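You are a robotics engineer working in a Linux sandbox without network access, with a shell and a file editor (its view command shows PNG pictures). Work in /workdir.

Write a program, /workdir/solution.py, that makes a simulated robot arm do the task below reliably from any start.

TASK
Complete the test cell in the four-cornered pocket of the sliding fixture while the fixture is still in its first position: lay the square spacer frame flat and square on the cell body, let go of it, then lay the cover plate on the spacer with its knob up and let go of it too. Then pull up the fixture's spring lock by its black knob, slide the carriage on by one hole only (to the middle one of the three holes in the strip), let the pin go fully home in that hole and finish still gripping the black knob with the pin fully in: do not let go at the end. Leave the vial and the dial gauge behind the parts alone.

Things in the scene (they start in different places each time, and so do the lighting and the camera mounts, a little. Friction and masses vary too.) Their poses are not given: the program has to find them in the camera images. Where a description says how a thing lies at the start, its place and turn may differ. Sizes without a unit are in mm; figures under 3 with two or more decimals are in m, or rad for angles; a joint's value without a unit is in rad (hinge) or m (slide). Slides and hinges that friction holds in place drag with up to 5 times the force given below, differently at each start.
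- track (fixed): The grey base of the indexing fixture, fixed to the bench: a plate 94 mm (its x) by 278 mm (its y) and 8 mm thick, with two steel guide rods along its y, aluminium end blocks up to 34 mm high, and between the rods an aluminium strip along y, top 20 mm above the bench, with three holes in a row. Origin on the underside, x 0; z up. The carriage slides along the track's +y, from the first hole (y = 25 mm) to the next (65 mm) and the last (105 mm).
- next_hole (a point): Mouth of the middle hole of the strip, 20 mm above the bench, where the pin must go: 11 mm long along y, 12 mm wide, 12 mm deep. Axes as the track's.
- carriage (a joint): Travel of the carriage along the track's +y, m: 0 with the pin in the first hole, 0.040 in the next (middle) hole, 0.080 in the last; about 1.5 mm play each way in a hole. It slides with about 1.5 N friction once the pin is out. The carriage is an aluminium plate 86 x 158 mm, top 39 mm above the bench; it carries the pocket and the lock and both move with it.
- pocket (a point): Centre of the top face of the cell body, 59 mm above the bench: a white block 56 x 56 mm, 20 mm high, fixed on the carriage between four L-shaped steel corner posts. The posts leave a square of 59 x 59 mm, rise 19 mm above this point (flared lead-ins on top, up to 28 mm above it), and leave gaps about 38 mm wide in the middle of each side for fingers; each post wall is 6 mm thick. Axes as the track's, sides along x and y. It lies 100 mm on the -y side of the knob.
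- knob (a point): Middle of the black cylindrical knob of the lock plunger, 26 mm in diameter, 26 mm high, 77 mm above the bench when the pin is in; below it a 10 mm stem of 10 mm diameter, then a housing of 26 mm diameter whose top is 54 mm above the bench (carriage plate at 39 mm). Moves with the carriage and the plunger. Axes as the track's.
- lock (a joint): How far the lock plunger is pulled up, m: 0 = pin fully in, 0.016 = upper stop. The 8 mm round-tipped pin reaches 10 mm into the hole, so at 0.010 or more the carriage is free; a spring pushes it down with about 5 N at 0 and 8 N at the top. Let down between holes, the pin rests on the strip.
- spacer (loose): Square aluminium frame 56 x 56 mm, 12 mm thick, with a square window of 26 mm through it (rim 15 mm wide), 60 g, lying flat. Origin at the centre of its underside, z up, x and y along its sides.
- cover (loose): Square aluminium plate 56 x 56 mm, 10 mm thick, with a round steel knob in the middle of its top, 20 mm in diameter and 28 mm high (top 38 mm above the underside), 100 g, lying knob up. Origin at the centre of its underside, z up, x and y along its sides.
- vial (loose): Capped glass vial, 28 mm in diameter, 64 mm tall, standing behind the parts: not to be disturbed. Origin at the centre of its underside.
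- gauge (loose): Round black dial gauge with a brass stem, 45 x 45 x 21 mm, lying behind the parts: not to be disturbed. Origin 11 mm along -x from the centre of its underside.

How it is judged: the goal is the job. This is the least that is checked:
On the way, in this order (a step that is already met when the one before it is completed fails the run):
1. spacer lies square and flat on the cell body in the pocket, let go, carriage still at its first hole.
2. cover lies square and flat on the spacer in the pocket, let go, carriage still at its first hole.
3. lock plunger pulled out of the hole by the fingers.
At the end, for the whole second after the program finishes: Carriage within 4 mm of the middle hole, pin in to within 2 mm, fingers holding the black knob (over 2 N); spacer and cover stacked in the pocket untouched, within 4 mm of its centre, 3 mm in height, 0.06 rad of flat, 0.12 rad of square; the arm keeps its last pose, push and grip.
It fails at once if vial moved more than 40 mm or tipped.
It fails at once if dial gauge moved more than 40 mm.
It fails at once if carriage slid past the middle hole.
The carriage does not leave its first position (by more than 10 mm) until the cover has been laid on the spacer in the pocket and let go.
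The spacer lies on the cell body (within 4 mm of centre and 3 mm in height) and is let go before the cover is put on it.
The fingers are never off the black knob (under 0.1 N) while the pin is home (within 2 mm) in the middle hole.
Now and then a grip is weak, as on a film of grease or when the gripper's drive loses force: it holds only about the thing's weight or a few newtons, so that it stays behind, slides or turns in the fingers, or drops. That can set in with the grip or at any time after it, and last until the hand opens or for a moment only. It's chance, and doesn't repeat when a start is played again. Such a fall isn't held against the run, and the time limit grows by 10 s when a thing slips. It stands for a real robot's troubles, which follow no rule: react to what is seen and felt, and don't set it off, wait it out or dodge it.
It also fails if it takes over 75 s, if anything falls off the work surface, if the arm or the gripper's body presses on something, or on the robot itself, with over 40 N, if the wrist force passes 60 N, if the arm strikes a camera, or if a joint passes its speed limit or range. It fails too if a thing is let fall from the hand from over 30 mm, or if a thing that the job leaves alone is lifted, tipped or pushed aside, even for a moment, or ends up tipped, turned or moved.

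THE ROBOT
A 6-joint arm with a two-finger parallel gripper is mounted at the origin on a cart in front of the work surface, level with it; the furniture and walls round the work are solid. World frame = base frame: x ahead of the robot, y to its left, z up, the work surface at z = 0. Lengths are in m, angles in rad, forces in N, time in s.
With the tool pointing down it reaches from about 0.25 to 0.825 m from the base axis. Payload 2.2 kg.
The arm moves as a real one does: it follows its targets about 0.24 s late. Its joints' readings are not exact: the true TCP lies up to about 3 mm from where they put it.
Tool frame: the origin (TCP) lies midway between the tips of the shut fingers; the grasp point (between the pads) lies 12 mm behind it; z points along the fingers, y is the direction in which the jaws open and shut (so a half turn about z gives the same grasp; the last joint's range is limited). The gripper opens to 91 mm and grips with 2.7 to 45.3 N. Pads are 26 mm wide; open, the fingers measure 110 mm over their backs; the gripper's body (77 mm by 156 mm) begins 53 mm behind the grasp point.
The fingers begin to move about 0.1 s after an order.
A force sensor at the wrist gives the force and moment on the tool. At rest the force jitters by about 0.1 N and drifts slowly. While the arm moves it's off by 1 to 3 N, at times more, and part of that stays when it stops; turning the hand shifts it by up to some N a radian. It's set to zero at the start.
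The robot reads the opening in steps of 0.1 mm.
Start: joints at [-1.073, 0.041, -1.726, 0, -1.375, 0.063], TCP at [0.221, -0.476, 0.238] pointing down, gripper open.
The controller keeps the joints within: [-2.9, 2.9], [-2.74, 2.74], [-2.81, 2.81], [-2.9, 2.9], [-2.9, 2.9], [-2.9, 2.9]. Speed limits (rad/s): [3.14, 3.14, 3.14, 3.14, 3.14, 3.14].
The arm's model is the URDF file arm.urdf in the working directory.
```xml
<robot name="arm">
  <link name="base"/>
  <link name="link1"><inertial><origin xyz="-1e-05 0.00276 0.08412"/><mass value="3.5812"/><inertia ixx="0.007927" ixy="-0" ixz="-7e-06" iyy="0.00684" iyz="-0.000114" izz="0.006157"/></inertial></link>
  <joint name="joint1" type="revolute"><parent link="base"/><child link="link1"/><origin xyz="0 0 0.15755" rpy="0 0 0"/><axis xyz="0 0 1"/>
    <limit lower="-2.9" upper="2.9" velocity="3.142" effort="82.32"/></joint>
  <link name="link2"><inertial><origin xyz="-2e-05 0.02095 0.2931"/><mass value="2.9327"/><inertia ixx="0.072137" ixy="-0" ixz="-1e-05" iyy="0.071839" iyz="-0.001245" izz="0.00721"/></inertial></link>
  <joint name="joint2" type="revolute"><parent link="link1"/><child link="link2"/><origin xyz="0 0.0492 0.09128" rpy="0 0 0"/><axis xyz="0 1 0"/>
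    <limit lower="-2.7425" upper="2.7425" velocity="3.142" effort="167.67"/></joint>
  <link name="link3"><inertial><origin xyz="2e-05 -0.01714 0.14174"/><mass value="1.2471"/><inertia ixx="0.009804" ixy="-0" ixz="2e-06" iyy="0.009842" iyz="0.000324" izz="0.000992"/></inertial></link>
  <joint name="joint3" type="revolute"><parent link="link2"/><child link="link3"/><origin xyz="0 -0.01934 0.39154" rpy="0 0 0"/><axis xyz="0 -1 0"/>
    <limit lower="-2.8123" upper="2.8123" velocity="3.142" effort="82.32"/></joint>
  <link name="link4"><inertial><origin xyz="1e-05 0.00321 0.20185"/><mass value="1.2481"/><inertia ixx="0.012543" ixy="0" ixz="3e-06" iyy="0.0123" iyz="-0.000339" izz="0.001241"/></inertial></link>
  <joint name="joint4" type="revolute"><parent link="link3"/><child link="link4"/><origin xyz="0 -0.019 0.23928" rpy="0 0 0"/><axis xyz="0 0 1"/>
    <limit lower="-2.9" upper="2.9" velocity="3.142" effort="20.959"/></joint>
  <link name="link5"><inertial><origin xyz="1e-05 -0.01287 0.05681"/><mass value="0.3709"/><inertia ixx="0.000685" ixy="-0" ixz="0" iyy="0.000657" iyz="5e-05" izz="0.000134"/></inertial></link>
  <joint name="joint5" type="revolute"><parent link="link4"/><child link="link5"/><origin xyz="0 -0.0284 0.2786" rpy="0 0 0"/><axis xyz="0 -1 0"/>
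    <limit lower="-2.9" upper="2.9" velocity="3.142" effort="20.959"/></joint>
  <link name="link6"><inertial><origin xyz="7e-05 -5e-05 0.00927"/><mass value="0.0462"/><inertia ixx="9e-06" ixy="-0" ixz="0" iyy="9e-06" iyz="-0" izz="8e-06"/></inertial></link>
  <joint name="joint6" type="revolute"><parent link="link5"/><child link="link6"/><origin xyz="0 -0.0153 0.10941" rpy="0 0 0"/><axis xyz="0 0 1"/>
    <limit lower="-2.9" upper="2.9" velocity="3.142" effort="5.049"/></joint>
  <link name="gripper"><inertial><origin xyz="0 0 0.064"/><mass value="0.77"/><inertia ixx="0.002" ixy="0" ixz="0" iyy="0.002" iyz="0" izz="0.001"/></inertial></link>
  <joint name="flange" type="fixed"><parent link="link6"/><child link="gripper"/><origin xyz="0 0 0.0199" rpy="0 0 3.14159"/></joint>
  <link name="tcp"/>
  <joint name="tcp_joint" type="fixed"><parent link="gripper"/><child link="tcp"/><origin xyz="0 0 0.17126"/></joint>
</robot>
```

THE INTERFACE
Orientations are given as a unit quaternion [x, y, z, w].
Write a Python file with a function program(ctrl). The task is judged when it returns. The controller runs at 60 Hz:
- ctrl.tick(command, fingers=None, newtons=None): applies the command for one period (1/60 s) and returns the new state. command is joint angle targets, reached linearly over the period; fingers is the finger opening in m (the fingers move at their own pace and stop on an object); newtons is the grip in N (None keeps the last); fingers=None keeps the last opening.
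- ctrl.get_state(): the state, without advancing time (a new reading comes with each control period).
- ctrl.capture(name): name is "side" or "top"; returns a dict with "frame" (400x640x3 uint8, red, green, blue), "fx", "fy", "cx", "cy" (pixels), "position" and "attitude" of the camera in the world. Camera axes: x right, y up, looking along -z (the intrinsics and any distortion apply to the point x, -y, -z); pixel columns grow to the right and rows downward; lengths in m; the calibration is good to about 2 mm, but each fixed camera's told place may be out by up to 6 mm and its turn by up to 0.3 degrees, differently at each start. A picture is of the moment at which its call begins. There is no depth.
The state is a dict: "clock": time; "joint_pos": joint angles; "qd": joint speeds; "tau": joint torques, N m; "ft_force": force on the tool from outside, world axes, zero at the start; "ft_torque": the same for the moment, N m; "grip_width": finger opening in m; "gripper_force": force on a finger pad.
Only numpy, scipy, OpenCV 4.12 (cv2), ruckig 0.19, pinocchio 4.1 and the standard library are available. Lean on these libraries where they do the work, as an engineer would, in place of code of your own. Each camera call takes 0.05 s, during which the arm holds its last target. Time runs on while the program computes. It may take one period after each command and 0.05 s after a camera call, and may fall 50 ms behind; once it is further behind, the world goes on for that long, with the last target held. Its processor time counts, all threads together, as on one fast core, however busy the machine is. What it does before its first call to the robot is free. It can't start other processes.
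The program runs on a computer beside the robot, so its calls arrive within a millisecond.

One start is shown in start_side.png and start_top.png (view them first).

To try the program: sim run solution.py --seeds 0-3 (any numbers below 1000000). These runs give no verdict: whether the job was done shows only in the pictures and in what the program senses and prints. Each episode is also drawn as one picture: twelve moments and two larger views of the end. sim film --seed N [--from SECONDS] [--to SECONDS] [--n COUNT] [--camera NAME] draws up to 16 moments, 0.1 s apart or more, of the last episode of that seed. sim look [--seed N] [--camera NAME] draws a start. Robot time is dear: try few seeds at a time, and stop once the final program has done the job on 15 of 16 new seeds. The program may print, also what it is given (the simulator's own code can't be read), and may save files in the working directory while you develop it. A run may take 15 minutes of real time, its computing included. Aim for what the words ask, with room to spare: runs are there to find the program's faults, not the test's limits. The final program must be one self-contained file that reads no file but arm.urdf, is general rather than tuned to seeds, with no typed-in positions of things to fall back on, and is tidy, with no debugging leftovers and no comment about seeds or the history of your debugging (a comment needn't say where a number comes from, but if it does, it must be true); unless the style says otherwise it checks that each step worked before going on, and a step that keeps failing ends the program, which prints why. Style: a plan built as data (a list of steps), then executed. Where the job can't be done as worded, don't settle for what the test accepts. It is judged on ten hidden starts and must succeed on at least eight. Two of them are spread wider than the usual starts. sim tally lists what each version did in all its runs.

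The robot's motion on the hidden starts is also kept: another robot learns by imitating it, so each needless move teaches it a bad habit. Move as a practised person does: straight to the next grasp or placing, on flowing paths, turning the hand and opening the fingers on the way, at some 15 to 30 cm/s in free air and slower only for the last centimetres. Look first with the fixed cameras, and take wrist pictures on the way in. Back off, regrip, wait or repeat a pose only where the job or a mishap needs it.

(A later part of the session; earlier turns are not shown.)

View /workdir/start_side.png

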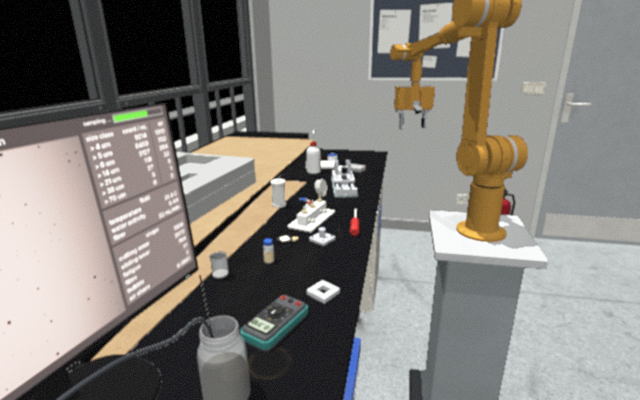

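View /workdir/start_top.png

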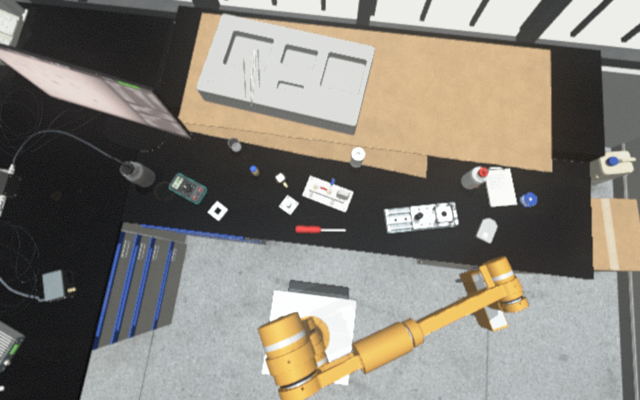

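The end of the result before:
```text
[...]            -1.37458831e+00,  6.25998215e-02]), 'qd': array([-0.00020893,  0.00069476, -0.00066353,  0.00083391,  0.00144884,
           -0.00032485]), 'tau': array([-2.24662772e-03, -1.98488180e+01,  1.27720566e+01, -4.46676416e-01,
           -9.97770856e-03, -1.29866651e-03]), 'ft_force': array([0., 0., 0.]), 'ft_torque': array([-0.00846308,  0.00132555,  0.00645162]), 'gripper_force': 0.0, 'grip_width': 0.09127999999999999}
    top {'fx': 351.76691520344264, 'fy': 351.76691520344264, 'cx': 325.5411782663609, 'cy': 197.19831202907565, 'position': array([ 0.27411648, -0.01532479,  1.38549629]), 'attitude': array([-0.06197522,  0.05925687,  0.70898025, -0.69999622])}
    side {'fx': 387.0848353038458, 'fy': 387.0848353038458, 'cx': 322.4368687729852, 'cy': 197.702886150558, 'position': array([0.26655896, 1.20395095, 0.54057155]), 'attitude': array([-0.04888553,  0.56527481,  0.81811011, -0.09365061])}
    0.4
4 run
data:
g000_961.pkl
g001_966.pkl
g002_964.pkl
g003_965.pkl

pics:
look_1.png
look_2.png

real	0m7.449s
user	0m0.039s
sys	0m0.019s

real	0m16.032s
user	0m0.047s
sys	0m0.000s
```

```bash
cd /workdir; (for s in 4 5 6 7 8 9 10 11 12 13 14 15; do sim look --seed $s --camera top; done) >/dev/null; python3 -c "
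import cv2,numpy as np
ims=[cv2.resize(cv2.imread(f'pics/look_{s}.png')[120:280,130:560],None,fx=2,fy=2,interpolation=cv2.INTER_CUBIC) for s in range(4,16)]
cv2.imwrite('/tmp/a.png',np.vstack([np.hstack(ims[i:i+2]) for i in range(0,12,2)]))
"; sim tally
```

View /tmp/a.png

```text
version 1, grab.py: 4 runs, on seeds 0-3; peak wrist force 0 N, highest fall 0 mm, largest shift of a thing to be left alone 0 mm
The program as it stands hasn't run.
[ WARN:0@0.178] global loadsave.cpp:275 findDecoder imread_('pics/look_15.png'): can't open/read file: check file path/integrity
Traceback (most recent call last):
  File "<string>", line 3, in <module>
    ims=[cv2.resize(cv2.imread(f'pics/look_{s}.png')[120:280,130:560],None,fx=2,fy=2,interpolation=cv2.INTER_CUBIC) for s in range(4,16)]
                    ~~~~~~~~~~~~~~~~~~~~~~~~~~~~~~~~^^^^^^^^^^^^^^^^^
TypeError: 'NoneType' object is not subscriptable
```

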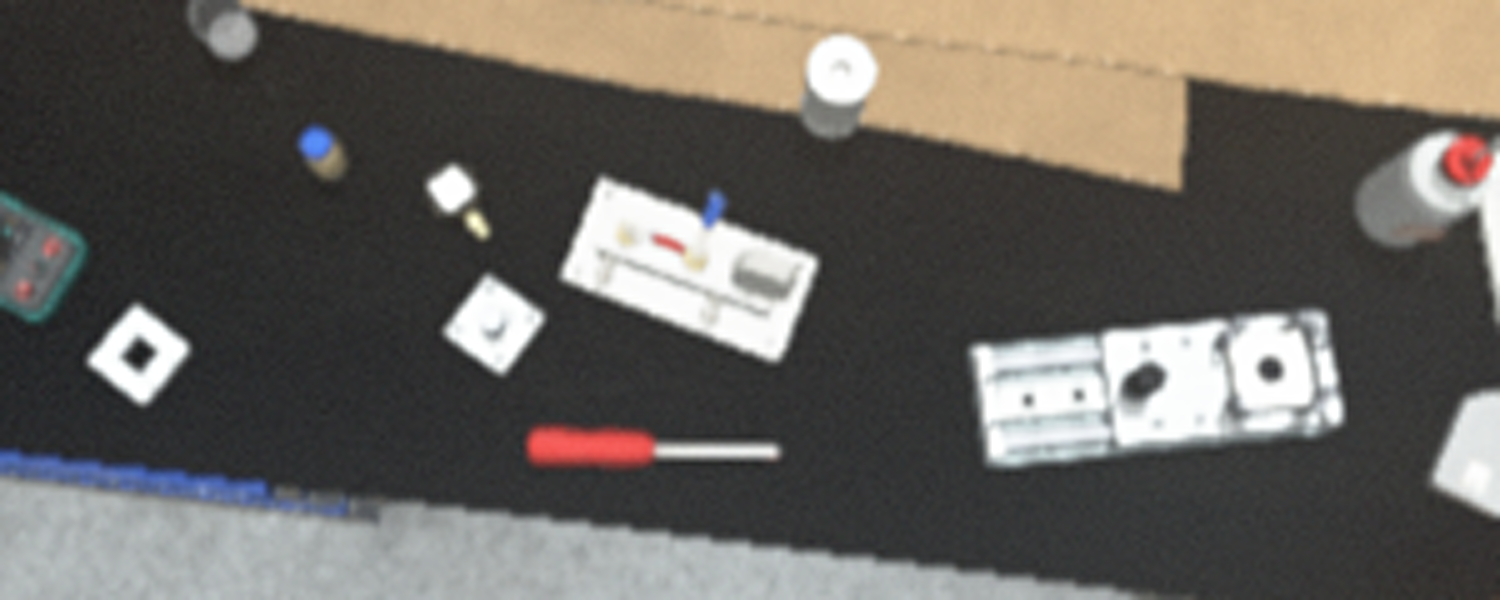

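```bash
cd /workdir; ls pics; sim look --seed 15 --camera top; ls pics
```

```text
look_1.png
look_10.png
look_11.png
look_12.png
look_13.png
look_14.png
look_2.png
look_3.png
look_4.png
look_5.png
look_6.png
look_7.png
look_8.png
look_9.png
picture: /workdir/pics/look_15.png
look_1.png
look_10.png
look_11.png
look_12.png
look_13.png
look_14.png
look_15.png
look_2.png
look_3.png
look_4.png
look_5.png
look_6.png
look_7.png
look_8.png
look_9.png
```

```bash
cd /workdir; ls -la --time-style=full-iso pics; python3 -c "
import cv2,numpy as np
ims=[cv2.resize(cv2.imread(f'pics/look_{s}.png')[120:280,130:560],None,fx=2,fy=2,interpolation=cv2.INTER_CUBIC) for s in range(4,16)]
cv2.imwrite('/tmp/a.png',np.vstack([np.hstack(ims[i:i+2]) for i in range(0,12,2)]))
"
```

View /tmp/a.png

```text
total 6060
drwxr-xr-x 2 agent agent   4096 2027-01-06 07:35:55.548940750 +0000 .
drwxr-xr-x 4 agent agent   4096 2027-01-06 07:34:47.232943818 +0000 ..
-rw-r--r-- 1 agent agent 440583 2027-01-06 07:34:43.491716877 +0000 look_1.png
-rw-r--r-- 1 agent agent 412430 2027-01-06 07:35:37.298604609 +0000 look_10.png
-rw-r--r-- 1 agent agent 416118 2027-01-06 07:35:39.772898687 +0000 look_11.png
-rw-r--r-- 1 agent agent 394792 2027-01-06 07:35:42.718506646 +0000 look_12.png
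-rw-r--r-- 1 agent agent 410666 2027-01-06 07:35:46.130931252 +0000 look_13.png
-rw-r--r-- 1 agent agent 399222 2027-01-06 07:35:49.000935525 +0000 look_14.png
-rw-r--r-- 1 agent agent 399222 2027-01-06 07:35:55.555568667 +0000 look_15.png
-rw-r--r-- 1 agent agent 410847 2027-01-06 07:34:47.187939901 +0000 look_2.png
-rw-r--r-- 1 agent agent 411019 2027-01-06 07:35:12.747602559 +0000 look_3.png
-rw-r--r-- 1 agent agent 414839 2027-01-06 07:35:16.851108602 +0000 look_4.png
-rw-r--r-- 1 agent agent 407913 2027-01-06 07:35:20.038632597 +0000 look_5.png
-rw-r--r-- 1 agent agent 416449 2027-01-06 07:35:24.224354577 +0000 look_6.png
-rw-r--r-- 1 agent agent 415110 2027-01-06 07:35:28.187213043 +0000 look_7.png
-rw-r--r-- 1 agent agent 415111 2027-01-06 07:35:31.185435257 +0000 look_8.png
-rw-r--r-- 1 agent agent 400898 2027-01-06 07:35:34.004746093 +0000 look_9.png
```

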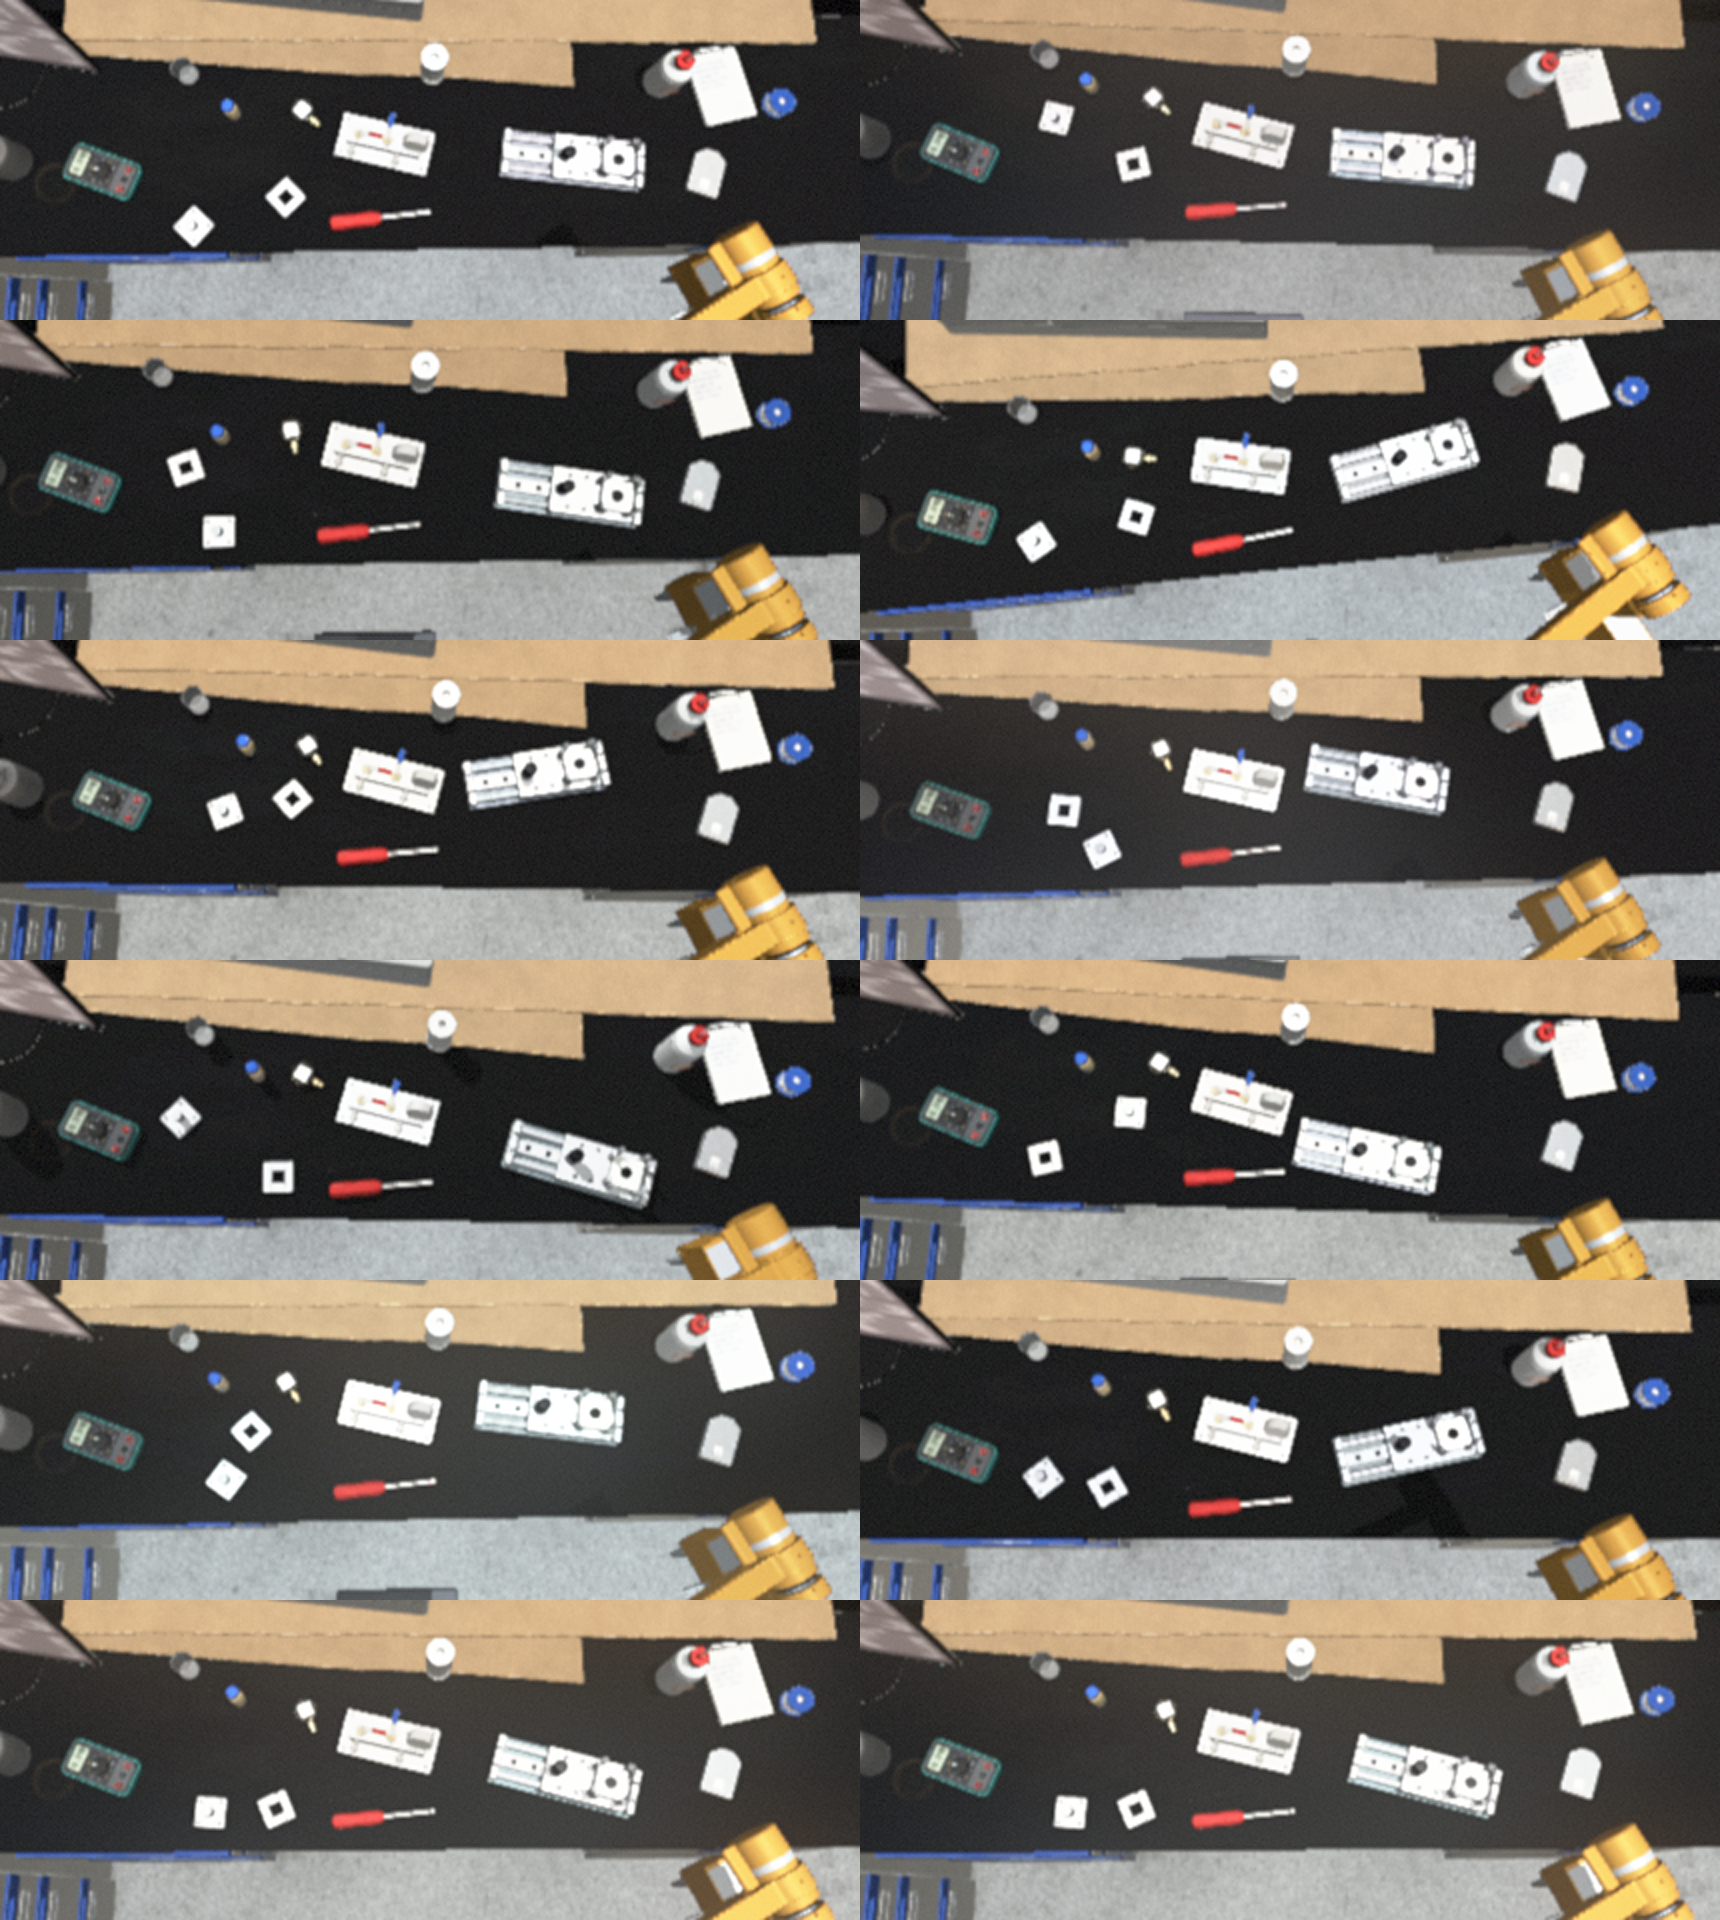

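```bash
cd /workdir; cat > dev.py <<'E'
import numpy as np, cv2, pickle, glob
from scipy.spatial.transform import Rotation as Rot
def proj(c,P):
    R=Rot.from_quat(c['attitude']).as_matrix(); p=(P-c['position'])@R
    return np.stack([c['cx']+c['fx']*p[...,0]/-p[...,2], c['cy']+c['fy']*p[...,1]/p[...,2]],-1)
def rect(c,im,z,x0,x1,y0,y1,res):
    X,Y=np.meshgrid(np.arange(x1,x0,-res),np.arange(y1,y0,-res),indexing='ij')
    uv=proj(c,np.stack([X,Y,X*0+z],-1)).astype(np.float32)
    return cv2.remap(im,uv[...,0],uv[...,1],cv2.INTER_CUBIC)
def avg(l): return np.mean([c['frame'] for c in l],0).astype(np.float32)
def save(p,im): cv2.imwrite(p,np.clip(im,0,255).astype(np.uint8)[...,::-1] if im.ndim==3 else np.clip(im,0,255).astype(np.uint8))
E
python3 -c "
from dev import *
o=[]
for f in sorted(glob.glob('data/g*')):
    d=pickle.load(open(f,'rb'))
    o.append(rect(d['top'][0],avg(d['top']),0,.3,.75,-.8,.8,.001))
    print(np.std([c['frame'] for c in d['top']],0,ddof=1).mean())
save('/tmp/a.png',np.vstack(o))
g=[cv2.cvtColor(x,cv2.COLOR_RGB2GRAY) for x in o]
for (r,c) in [(170,90),(150,1500),(180,780),(290,800)]:
  for k in range(4):
    t=g[0][r-50:r+50,c-70:c+70];m=cv2.matchTemplate(g[k][r-75:r+75,c-90:c+95],t,cv2.TM_CCOEFF_NORMED);print(cv2.minMaxLoc(m)[3],end=' ')
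  print()
"; sim look --seed 0 --camera foo
```

View /tmp/a.png

```text
1.7197394451918762
1.6954706969910893
1.6916506614353284
1.6890405308026124
(20, 25) (32, 24) (25, 14) (18, 12) 
(20, 25) (37, 18) (31, 19) (29, 15) 
(20, 25) (32, 20) (29, 17) (26, 15) 
(20, 25) (33, 21) (28, 17) (25, 15) 
refused: cameras: side, top
```

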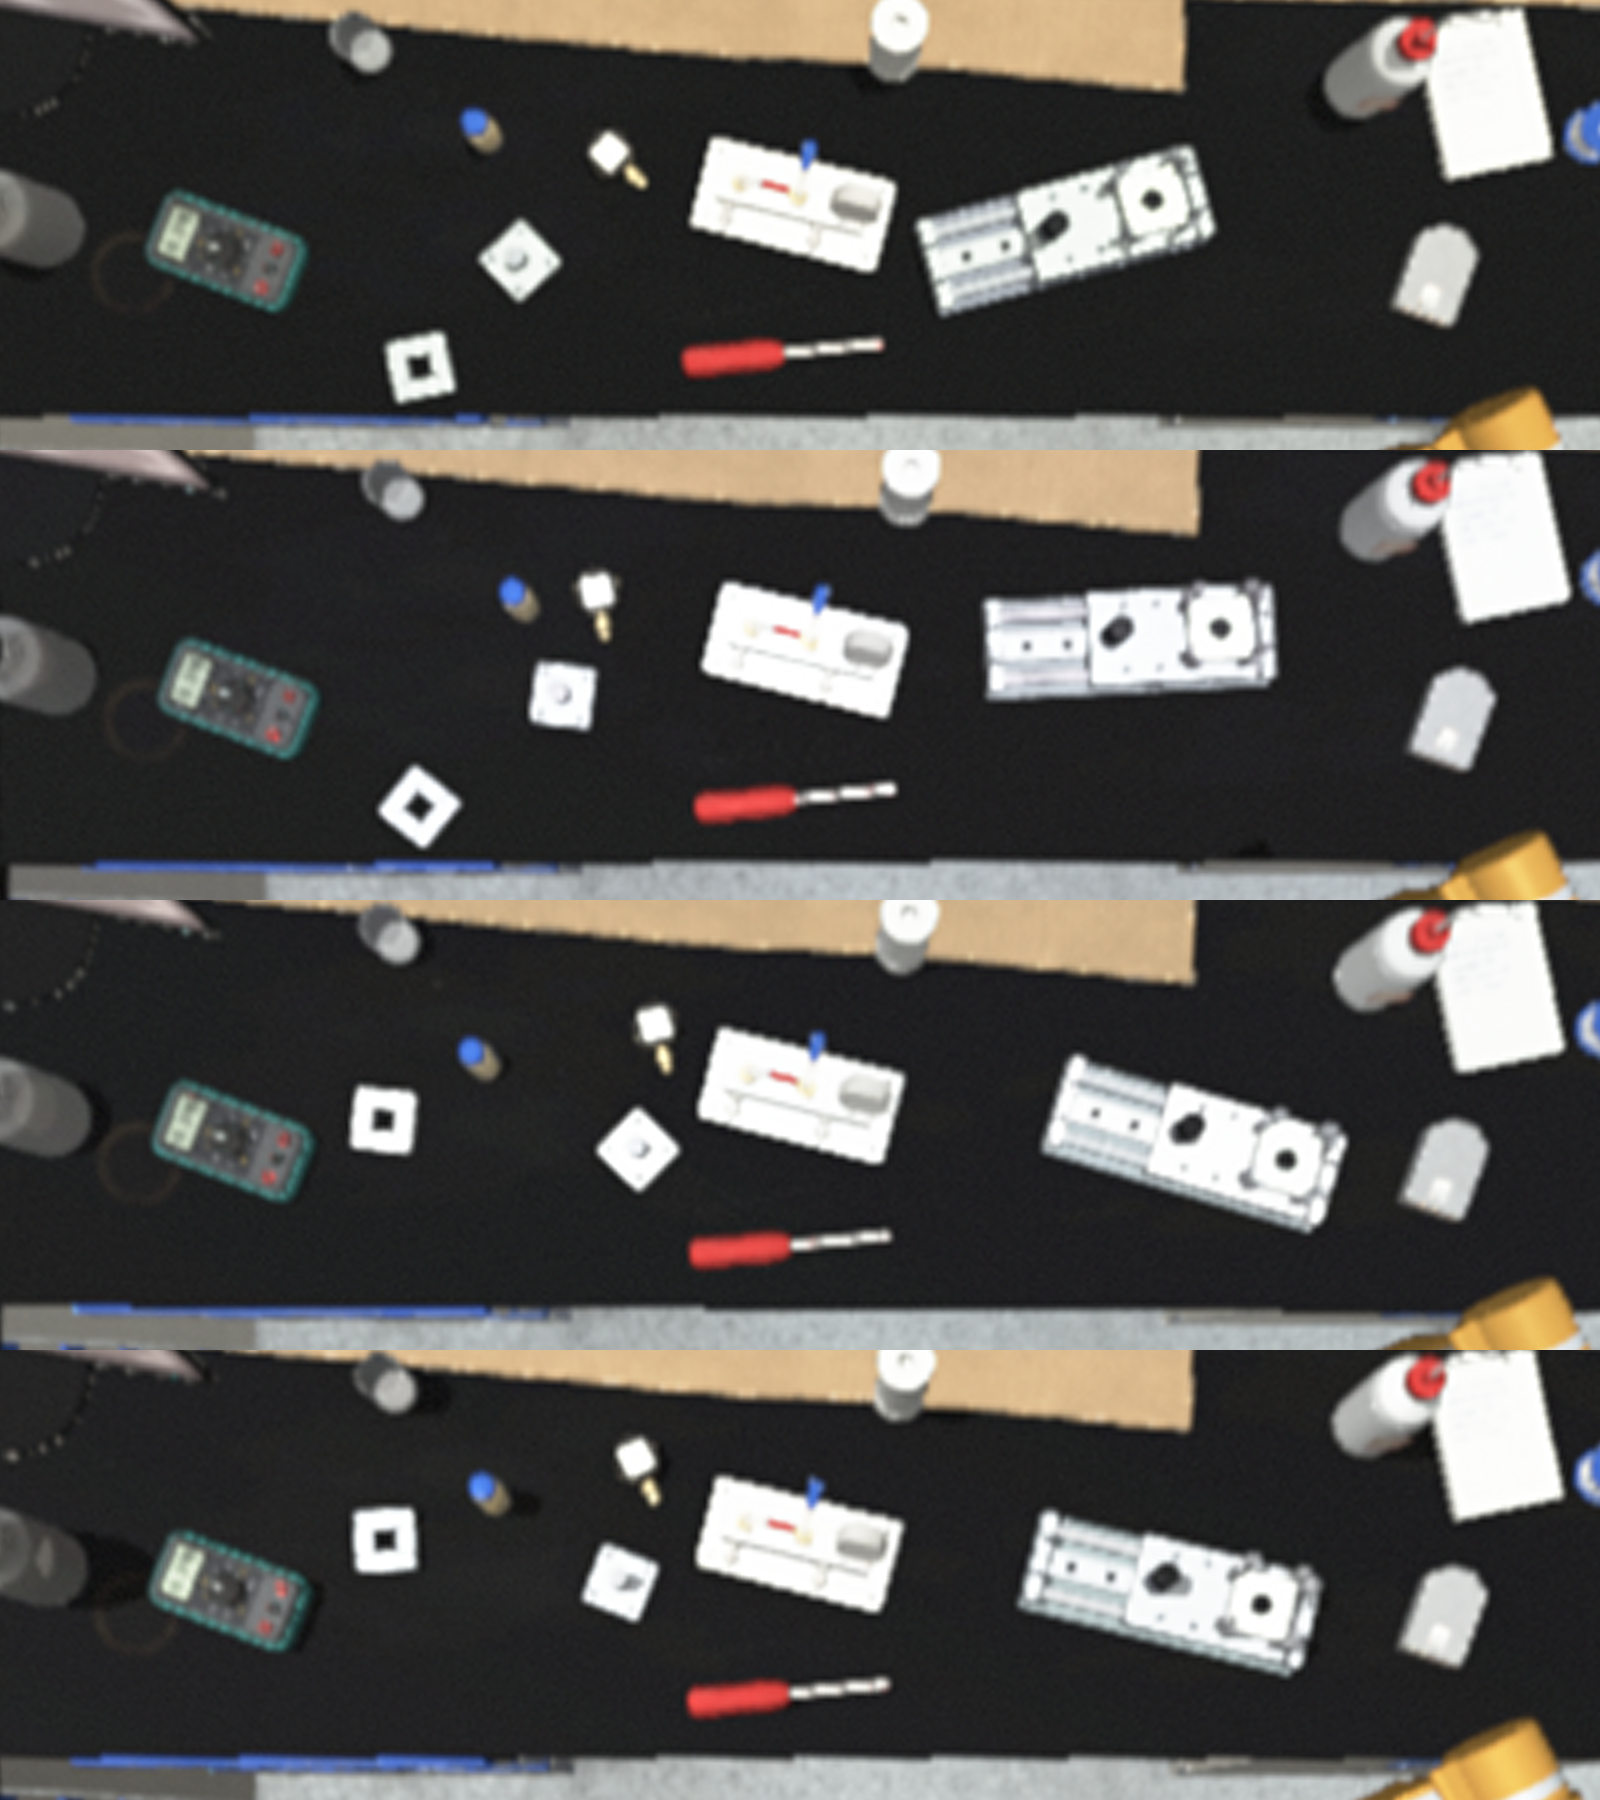

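```bash
cd /workdir; cat > probe.py <<'E'
import numpy as np, pickle, pinocchio as pin
M=pin.buildModelFromUrdf('arm.urdf');D=M.createData();T=M.getFrameId('tcp')
def fk(q):
    pin.framesForwardKinematics(M,D,q);return D.oMf[T].copy()
def Rd(a):
    c,s=np.cos(a),np.sin(a);return np.array([[c,s,0],[s,-c,0],[0,0,-1.]])
def ik(p,q):
    q=q.copy()
    for _ in range(4):
        X=fk(q);e=np.r_[p[:3]-X.translation,pin.log3(Rd(p[3])@X.rotation.T)]
        q+=np.linalg.solve(pin.computeFrameJacobian(M,D,q,T,pin.LOCAL_WORLD_ALIGNED),e)
    return q
def program(ctrl):
    s=ctrl.get_state();q=s['joint_pos'].copy();X=fk(q);print(X)
    p=np.r_[X.translation,np.arctan2(X.rotation[1,0],X.rotation[0,0])];print(p)
    log=[];pics=[]
    def snap():
        pics.append(dict(s=ctrl.get_state(),top=[ctrl.capture('top')],side=[ctrl.capture('side')]))
    def mv(t,dur,f=None):
        nonlocal p,q
        t=np.array(t);n=int(dur*60)
        for i in range(n+40):
            u=min(1,(i+1)/n);q=ik(p+(t-p)*(10*u**3-15*u**4+6*u**5),q)
            log.append((q.copy(),ctrl.tick(q,f,20)))
        p=t;snap()
    snap()
    y0=round(p[3]/(np.pi/2))*np.pi/2
    mv([.42,-.3,.16,y0],1.5,.08)
    mv([.42,.2,.16,y0],2.5)
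    mv([.40,.25,.012,y0],1.2)
    mv([.40,.25,.012,y0+np.pi/2],1.2,.056)
    mv([.42,.2,.16,y0+np.pi/2],1.2,0.0)
    mv([.53,-.33,.13,y0+np.pi/2],3,.056)
    mv([.53,-.33,.13,y0],1.2)
    pickle.dump((log,pics),open('data/probe.pkl','wb'))
E
sim run probe.py --seeds 0; ls pics
```

```text
seed 0: ran (18.57 s)
  peaks (forces smoothed over 0.04 s; joint_speed as a share of its limit): {'wrist_N': 0.8, 'joint_speed': 0.72}
  printed:
      R =
         0.42121    -0.906963 -0.000688309
       -0.906962    -0.421211   0.00153812
     -0.00168494 -2.36026e-05    -0.999999
      p =  0.220983 -0.475772  0.237645
    
    [ 0.22098289 -0.47577183  0.23764495 -1.13601647]
seed 0 drawn, picture: /workdir/pics/film_5_0.png
1 run
film_5_0.png
look_1.png
look_10.png
look_11.png
look_12.png
look_13.png
look_14.png
look_15.png
look_2.png
look_3.png
look_4.png
look_5.png
look_6.png
look_7.png
look_8.png
look_9.png
```

View /workdir/pics/film_5_0.png

```bash
cd /workdir; python3 -c "
from dev import *
from probe import fk
log,pics=pickle.load(open('data/probe.pkl','rb'))
for n in ['top','side']:
  o=[]
  for p in pics:
    c=p[n][0];X=fk(p['s']['joint_pos']);u,v=proj(c,X.translation+[0,0,.1]).astype(int)
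    r=50 if n=='top' else 60
    im=cv2.copyMakeBorder(c['frame'],r,r,r,r,cv2.BORDER_CONSTANT)[v:v+2*r,u:u+2*r]
    k=480/(2*r);im=cv2.resize(im,(480,480),interpolation=cv2.INTER_CUBIC)
    t=(proj(c,X.translation)-[u-r,v-r]+.5)*k;cv2.circle(im,tuple(t.astype(int)),3,(0,255,0),-1)
    o.append(im)
  save(f'/tmp/{n}.png',np.vstack([np.hstack(o[:4]),np.hstack(o[4:])]))
C=np.array([fk(q).translation for q,s in log]);A=np.array([fk(s['joint_pos']).translation for q,s in log])
for k in range(10,18): print(k,np.abs(C[:-k]-A[k:]).max(0))
for i in range(0,330,10): print(i,(C[i]*1e3).round(1),(A[i]*1e3).round(1),log[i][1]['ft_force'].round(2),log[i][1]['ft_torque'].round(3),log[i][1]['grip_width'])
print([round(s['grip_width']*1e3,1) for q,s in log[:30]])
print([round(s['grip_width']*1e3,1) for q,s in log[544:600]])
for p in pics: print(p['s']['ft_force'].round(2),p['s']['ft_torque'].round(3))
"
```

View /tmp/top.png

View /tmp/side.png

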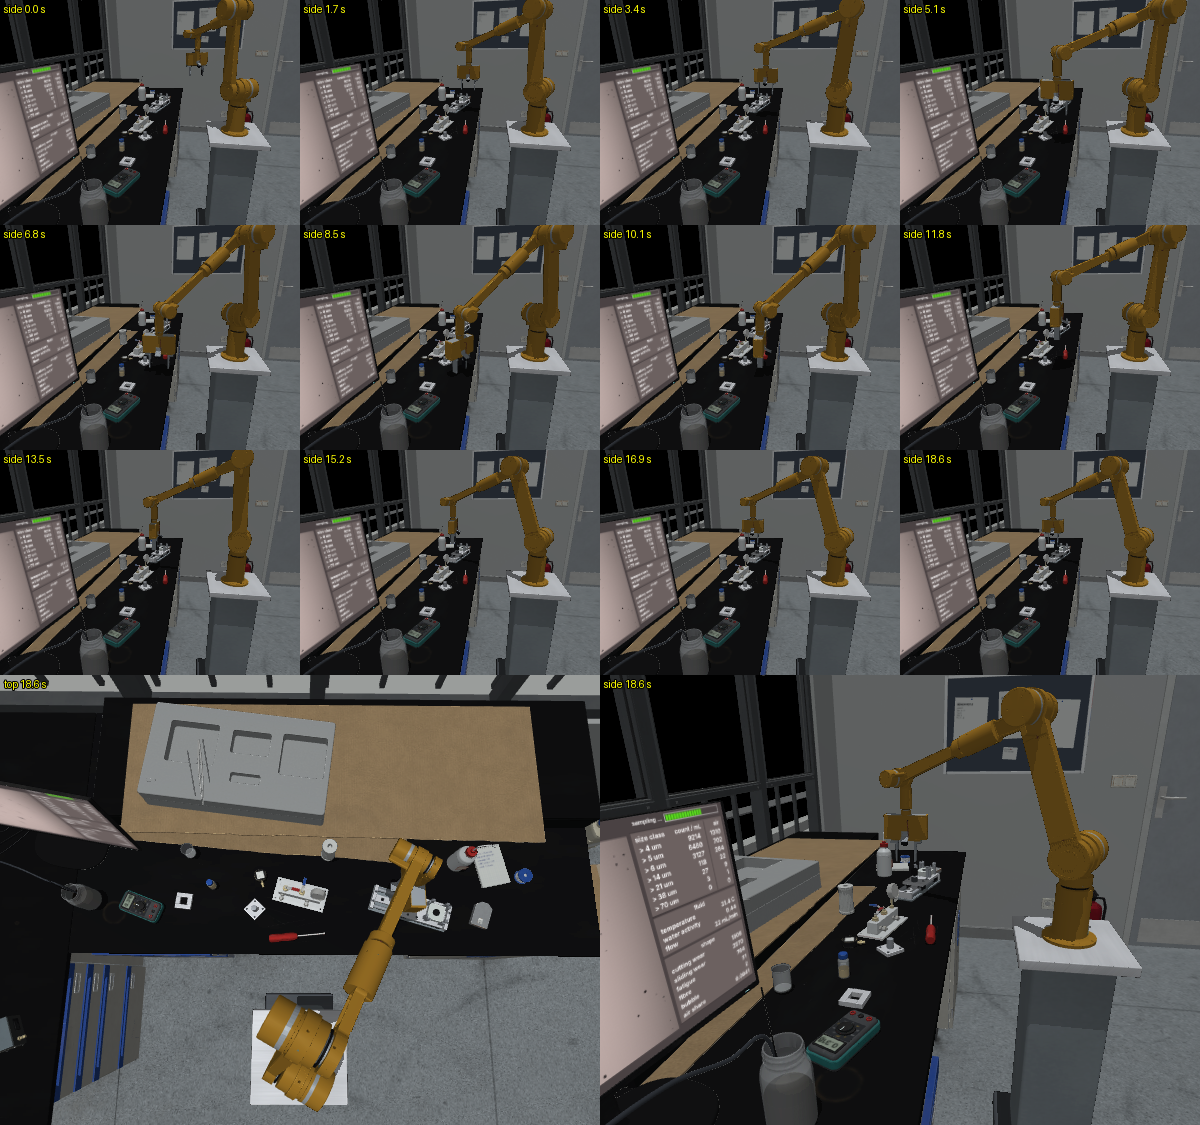

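```text
10 [0.01438687 0.02305121 0.0188166 ]
11 [0.01047776 0.01726379 0.01541911]
12 [0.00694585 0.01219593 0.01226785]
13 [0.00524622 0.00760294 0.00964081]
14 [0.00503076 0.00463876 0.00746337]
15 [0.00737893 0.00915982 0.00555314]
16 [0.01111428 0.01492065 0.0084352 ]
17 [0.01498969 0.02100598 0.01185092]
0 [ 221.  -475.8  237.6] [ 221.  -475.8  237.6] [ 0.1   0.01 -0.01] [ 0.01  -0.     0.007] 0.09127999999999999
10 [ 224.  -473.1  236.5] [ 221.  -475.8  237.6] [ 0.04 -0.13  0.04] [-0.003  0.006 -0.001] 0.0861
20 [ 238.2 -460.5  230.9] [ 223.  -474.8  238.5] [-0.01 -0.36  0.71] [-0.044  0.024 -0.008] 0.08022
30 [ 266.1 -435.9  220.1] [ 234.2 -464.9  233.6] [-1.31  0.17 -0.56] [-0.02   0.034 -0.008] 0.07994
40 [ 304.  -402.5  205.3] [ 257.5 -445.   224.7] [-1.76 -0.48  0.51] [-0.025  0.021 -0.002] 0.07994
50 [ 345.1 -366.2  189.2] [ 291.5 -415.9  211.7] [-0.26 -1.84 -1.35] [-0.033 -0.011 -0.002] 0.07994
60 [ 381.5 -334.   175. ] [ 330.7 -381.9  198.4] [0.24 0.65 0.17] [-0.014 -0.025  0.008] 0.07994
70 [ 406.7 -311.7  165.2] [ 368.  -349.2  185.6] [ 0.39 -0.27  0.37] [-0.004 -0.073 -0.015] 0.07994
80 [ 418.3 -301.5  160.7] [ 396.3 -323.3  174.2] [ 2.6  -2.22 -0.3 ] [-0.014 -0.104 -0.007] 0.07994
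90 [ 420. -300.  160.] [ 411.8 -307.6  166.6] [2.58 0.01 0.39] [-0.014 -0.101 -0.009] 0.07994
100 [ 420. -300.  160.] [ 417.3 -301.7  162.4] [ 1.79 -0.63 -0.49] [-0.029 -0.096  0.003] 0.07994
110 [ 420. -300.  160.] [ 418.6 -300.3  160.2] [ 3.3  -0.98 -0.31] [-0.027 -0.108 -0.001] 0.07994
120 [ 420. -300.  160.] [ 418.9 -299.8  159.4] [ 2.53 -0.98 -0.15] [-0.041 -0.074 -0.008] 0.07994
130 [ 420. -300.  160.] [ 419.1 -299.5  159.1] [ 2.51 -0.99 -0.51] [-0.025 -0.071 -0.003] 0.07994
140 [ 420.  -298.2  160. ] [ 419.2 -299.5  159. ] [ 2.54 -1.03 -0.46] [-0.041 -0.08  -0.009] 0.07994
150 [ 420. -289.  160.] [ 420.  -298.4  159. ] [ 2.7  -0.55 -0.79] [-0.058 -0.076 -0.007] 0.07994
160 [ 420.  -268.4  160. ] [ 422.9 -293.   161.2] [ 3.05 -2.45  0.33] [-0.075 -0.104  0.002] 0.07994
170 [ 420.  -235.2  160. ] [ 421.6 -275.   160.8] [ 2.54 -2.59  1.07] [-0.074 -0.093  0.01 ] 0.07994
180 [ 420.  -190.1  160. ] [ 421.2 -245.6  160.6] [ 2.03 -3.08  0.79] [-0.066 -0.082 -0.004] 0.07994
190 [ 420.  -135.5  160. ] [ 422.  -205.1  160.8] [ 2.28 -1.92 -1.  ] [-0.046 -0.092  0.003] 0.07994
200 [420. -75. 160.] [ 423.5 -154.6  160.9] [ 3.54 -3.   -1.78] [-0.049 -0.074 -0.005] 0.07994
210 [420.  -12.7 160. ] [425.  -96.8 161. ] [ 1.98 -2.22  0.06] [-0.059 -0.078 -0.015] 0.07994
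220 [420.  47. 160.] [425.  -35.7 160.9] [ 4.1  -1.38 -0.36] [-0.046 -0.09  -0.   ] 0.07994
230 [420. 100. 160.] [424.3  24.3 160.9] [ 3.43 -1.26  0.64] [-0.017 -0.098 -0.009] 0.07994
240 [420.  142.8 160. ] [419.   78.  158.2] [ 2.8  -2.86  1.04] [-0.029 -0.078 -0.004] 0.07994
250 [420.  173.5 160. ] [417.4 123.6 158.2] [ 0.39  0.58 -0.34] [-0.01  -0.076 -0.009] 0.07994
260 [420.  191.7 160. ] [416.2 158.2 158.3] [ 3.86  0.56 -1.29] [-0.012 -0.093 -0.002] 0.07994
270 [420. 199. 160.] [416.8 181.5 158.7] [ 2.24 -1.52  0.12] [-0.01  -0.101 -0.003] 0.07994
280 [420. 200. 160.] [418.7 194.  159.5] [ 2.98 -1.51  0.27] [-0.019 -0.09  -0.008] 0.07994
290 [420. 200. 160.] [419.5 198.2 159.7] [ 2.58 -1.29 -0.16] [-0.041 -0.097 -0.014] 0.07994
300 [420. 200. 160.] [419.9 199.3 159.9] [ 2.67 -1.59  0.16] [-0.055 -0.079 -0.004] 0.07994
310 [420. 200. 160.] [420.  199.7 159.9] [ 2.62 -1.15  0.01] [-0.042 -0.09  -0.009] 0.07994
320 [420. 200. 160.] [420. 200. 160.] [ 2.42 -1.24  0.05] [-0.044 -0.079  0.004] 0.07994
[91.3, 91.3, 91.3, 91.3, 91.3, 91.3, 90.9, 90.0, 88.9, 87.5, 86.1, 84.4, 83.2, 82.2, 81.6, 81.1, 80.8, 80.5, 80.4, 80.2, 80.2, 80.1, 80.1, 80.1, 80.1, 80.1, 80.1, 80.1, 80.1, 79.9]
[56.0, 56.0, 56.0, 56.0, 56.0, 56.0, 55.6, 54.7, 53.6, 52.2, 50.7, 49.1, 47.5, 45.8, 44.0, 42.1, 40.3, 38.5, 36.7, 34.9, 33.0, 31.2, 29.4, 27.6, 25.6, 23.8, 22.0, 20.2, 18.3, 16.4, 14.6, 12.7, 10.9, 9.0, 7.1, 5.3, 3.8, 2.7, 1.8, 1.3, 1.0, 0.7, 0.4, 0.4, 0.4, 0.4, 0.4, 0.4, 0.4, 0.4, 0.4, 0.4, 0.4, 0.4, 0.4, 0.4]
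[0. 0. 0.] [-0.    -0.001  0.001]
[ 2.52 -0.93 -0.2 ] [-0.025 -0.073  0.001]
[ 2.61 -1.39 -0.12] [-0.036 -0.088  0.009]
[ 2.88 -1.21 -0.04] [-0.034 -0.092 -0.006]
[-7.02 -2.88  0.16] [-0.091  0.225  0.067]
[-7.27 -2.69 -0.58] [-0.075  0.238  0.069]
[-7.19 -2.78 -0.14] [-0.085  0.237  0.05 ]
[ 2.72 -1.12  0.09] [-0.038 -0.094 -0.014]
```

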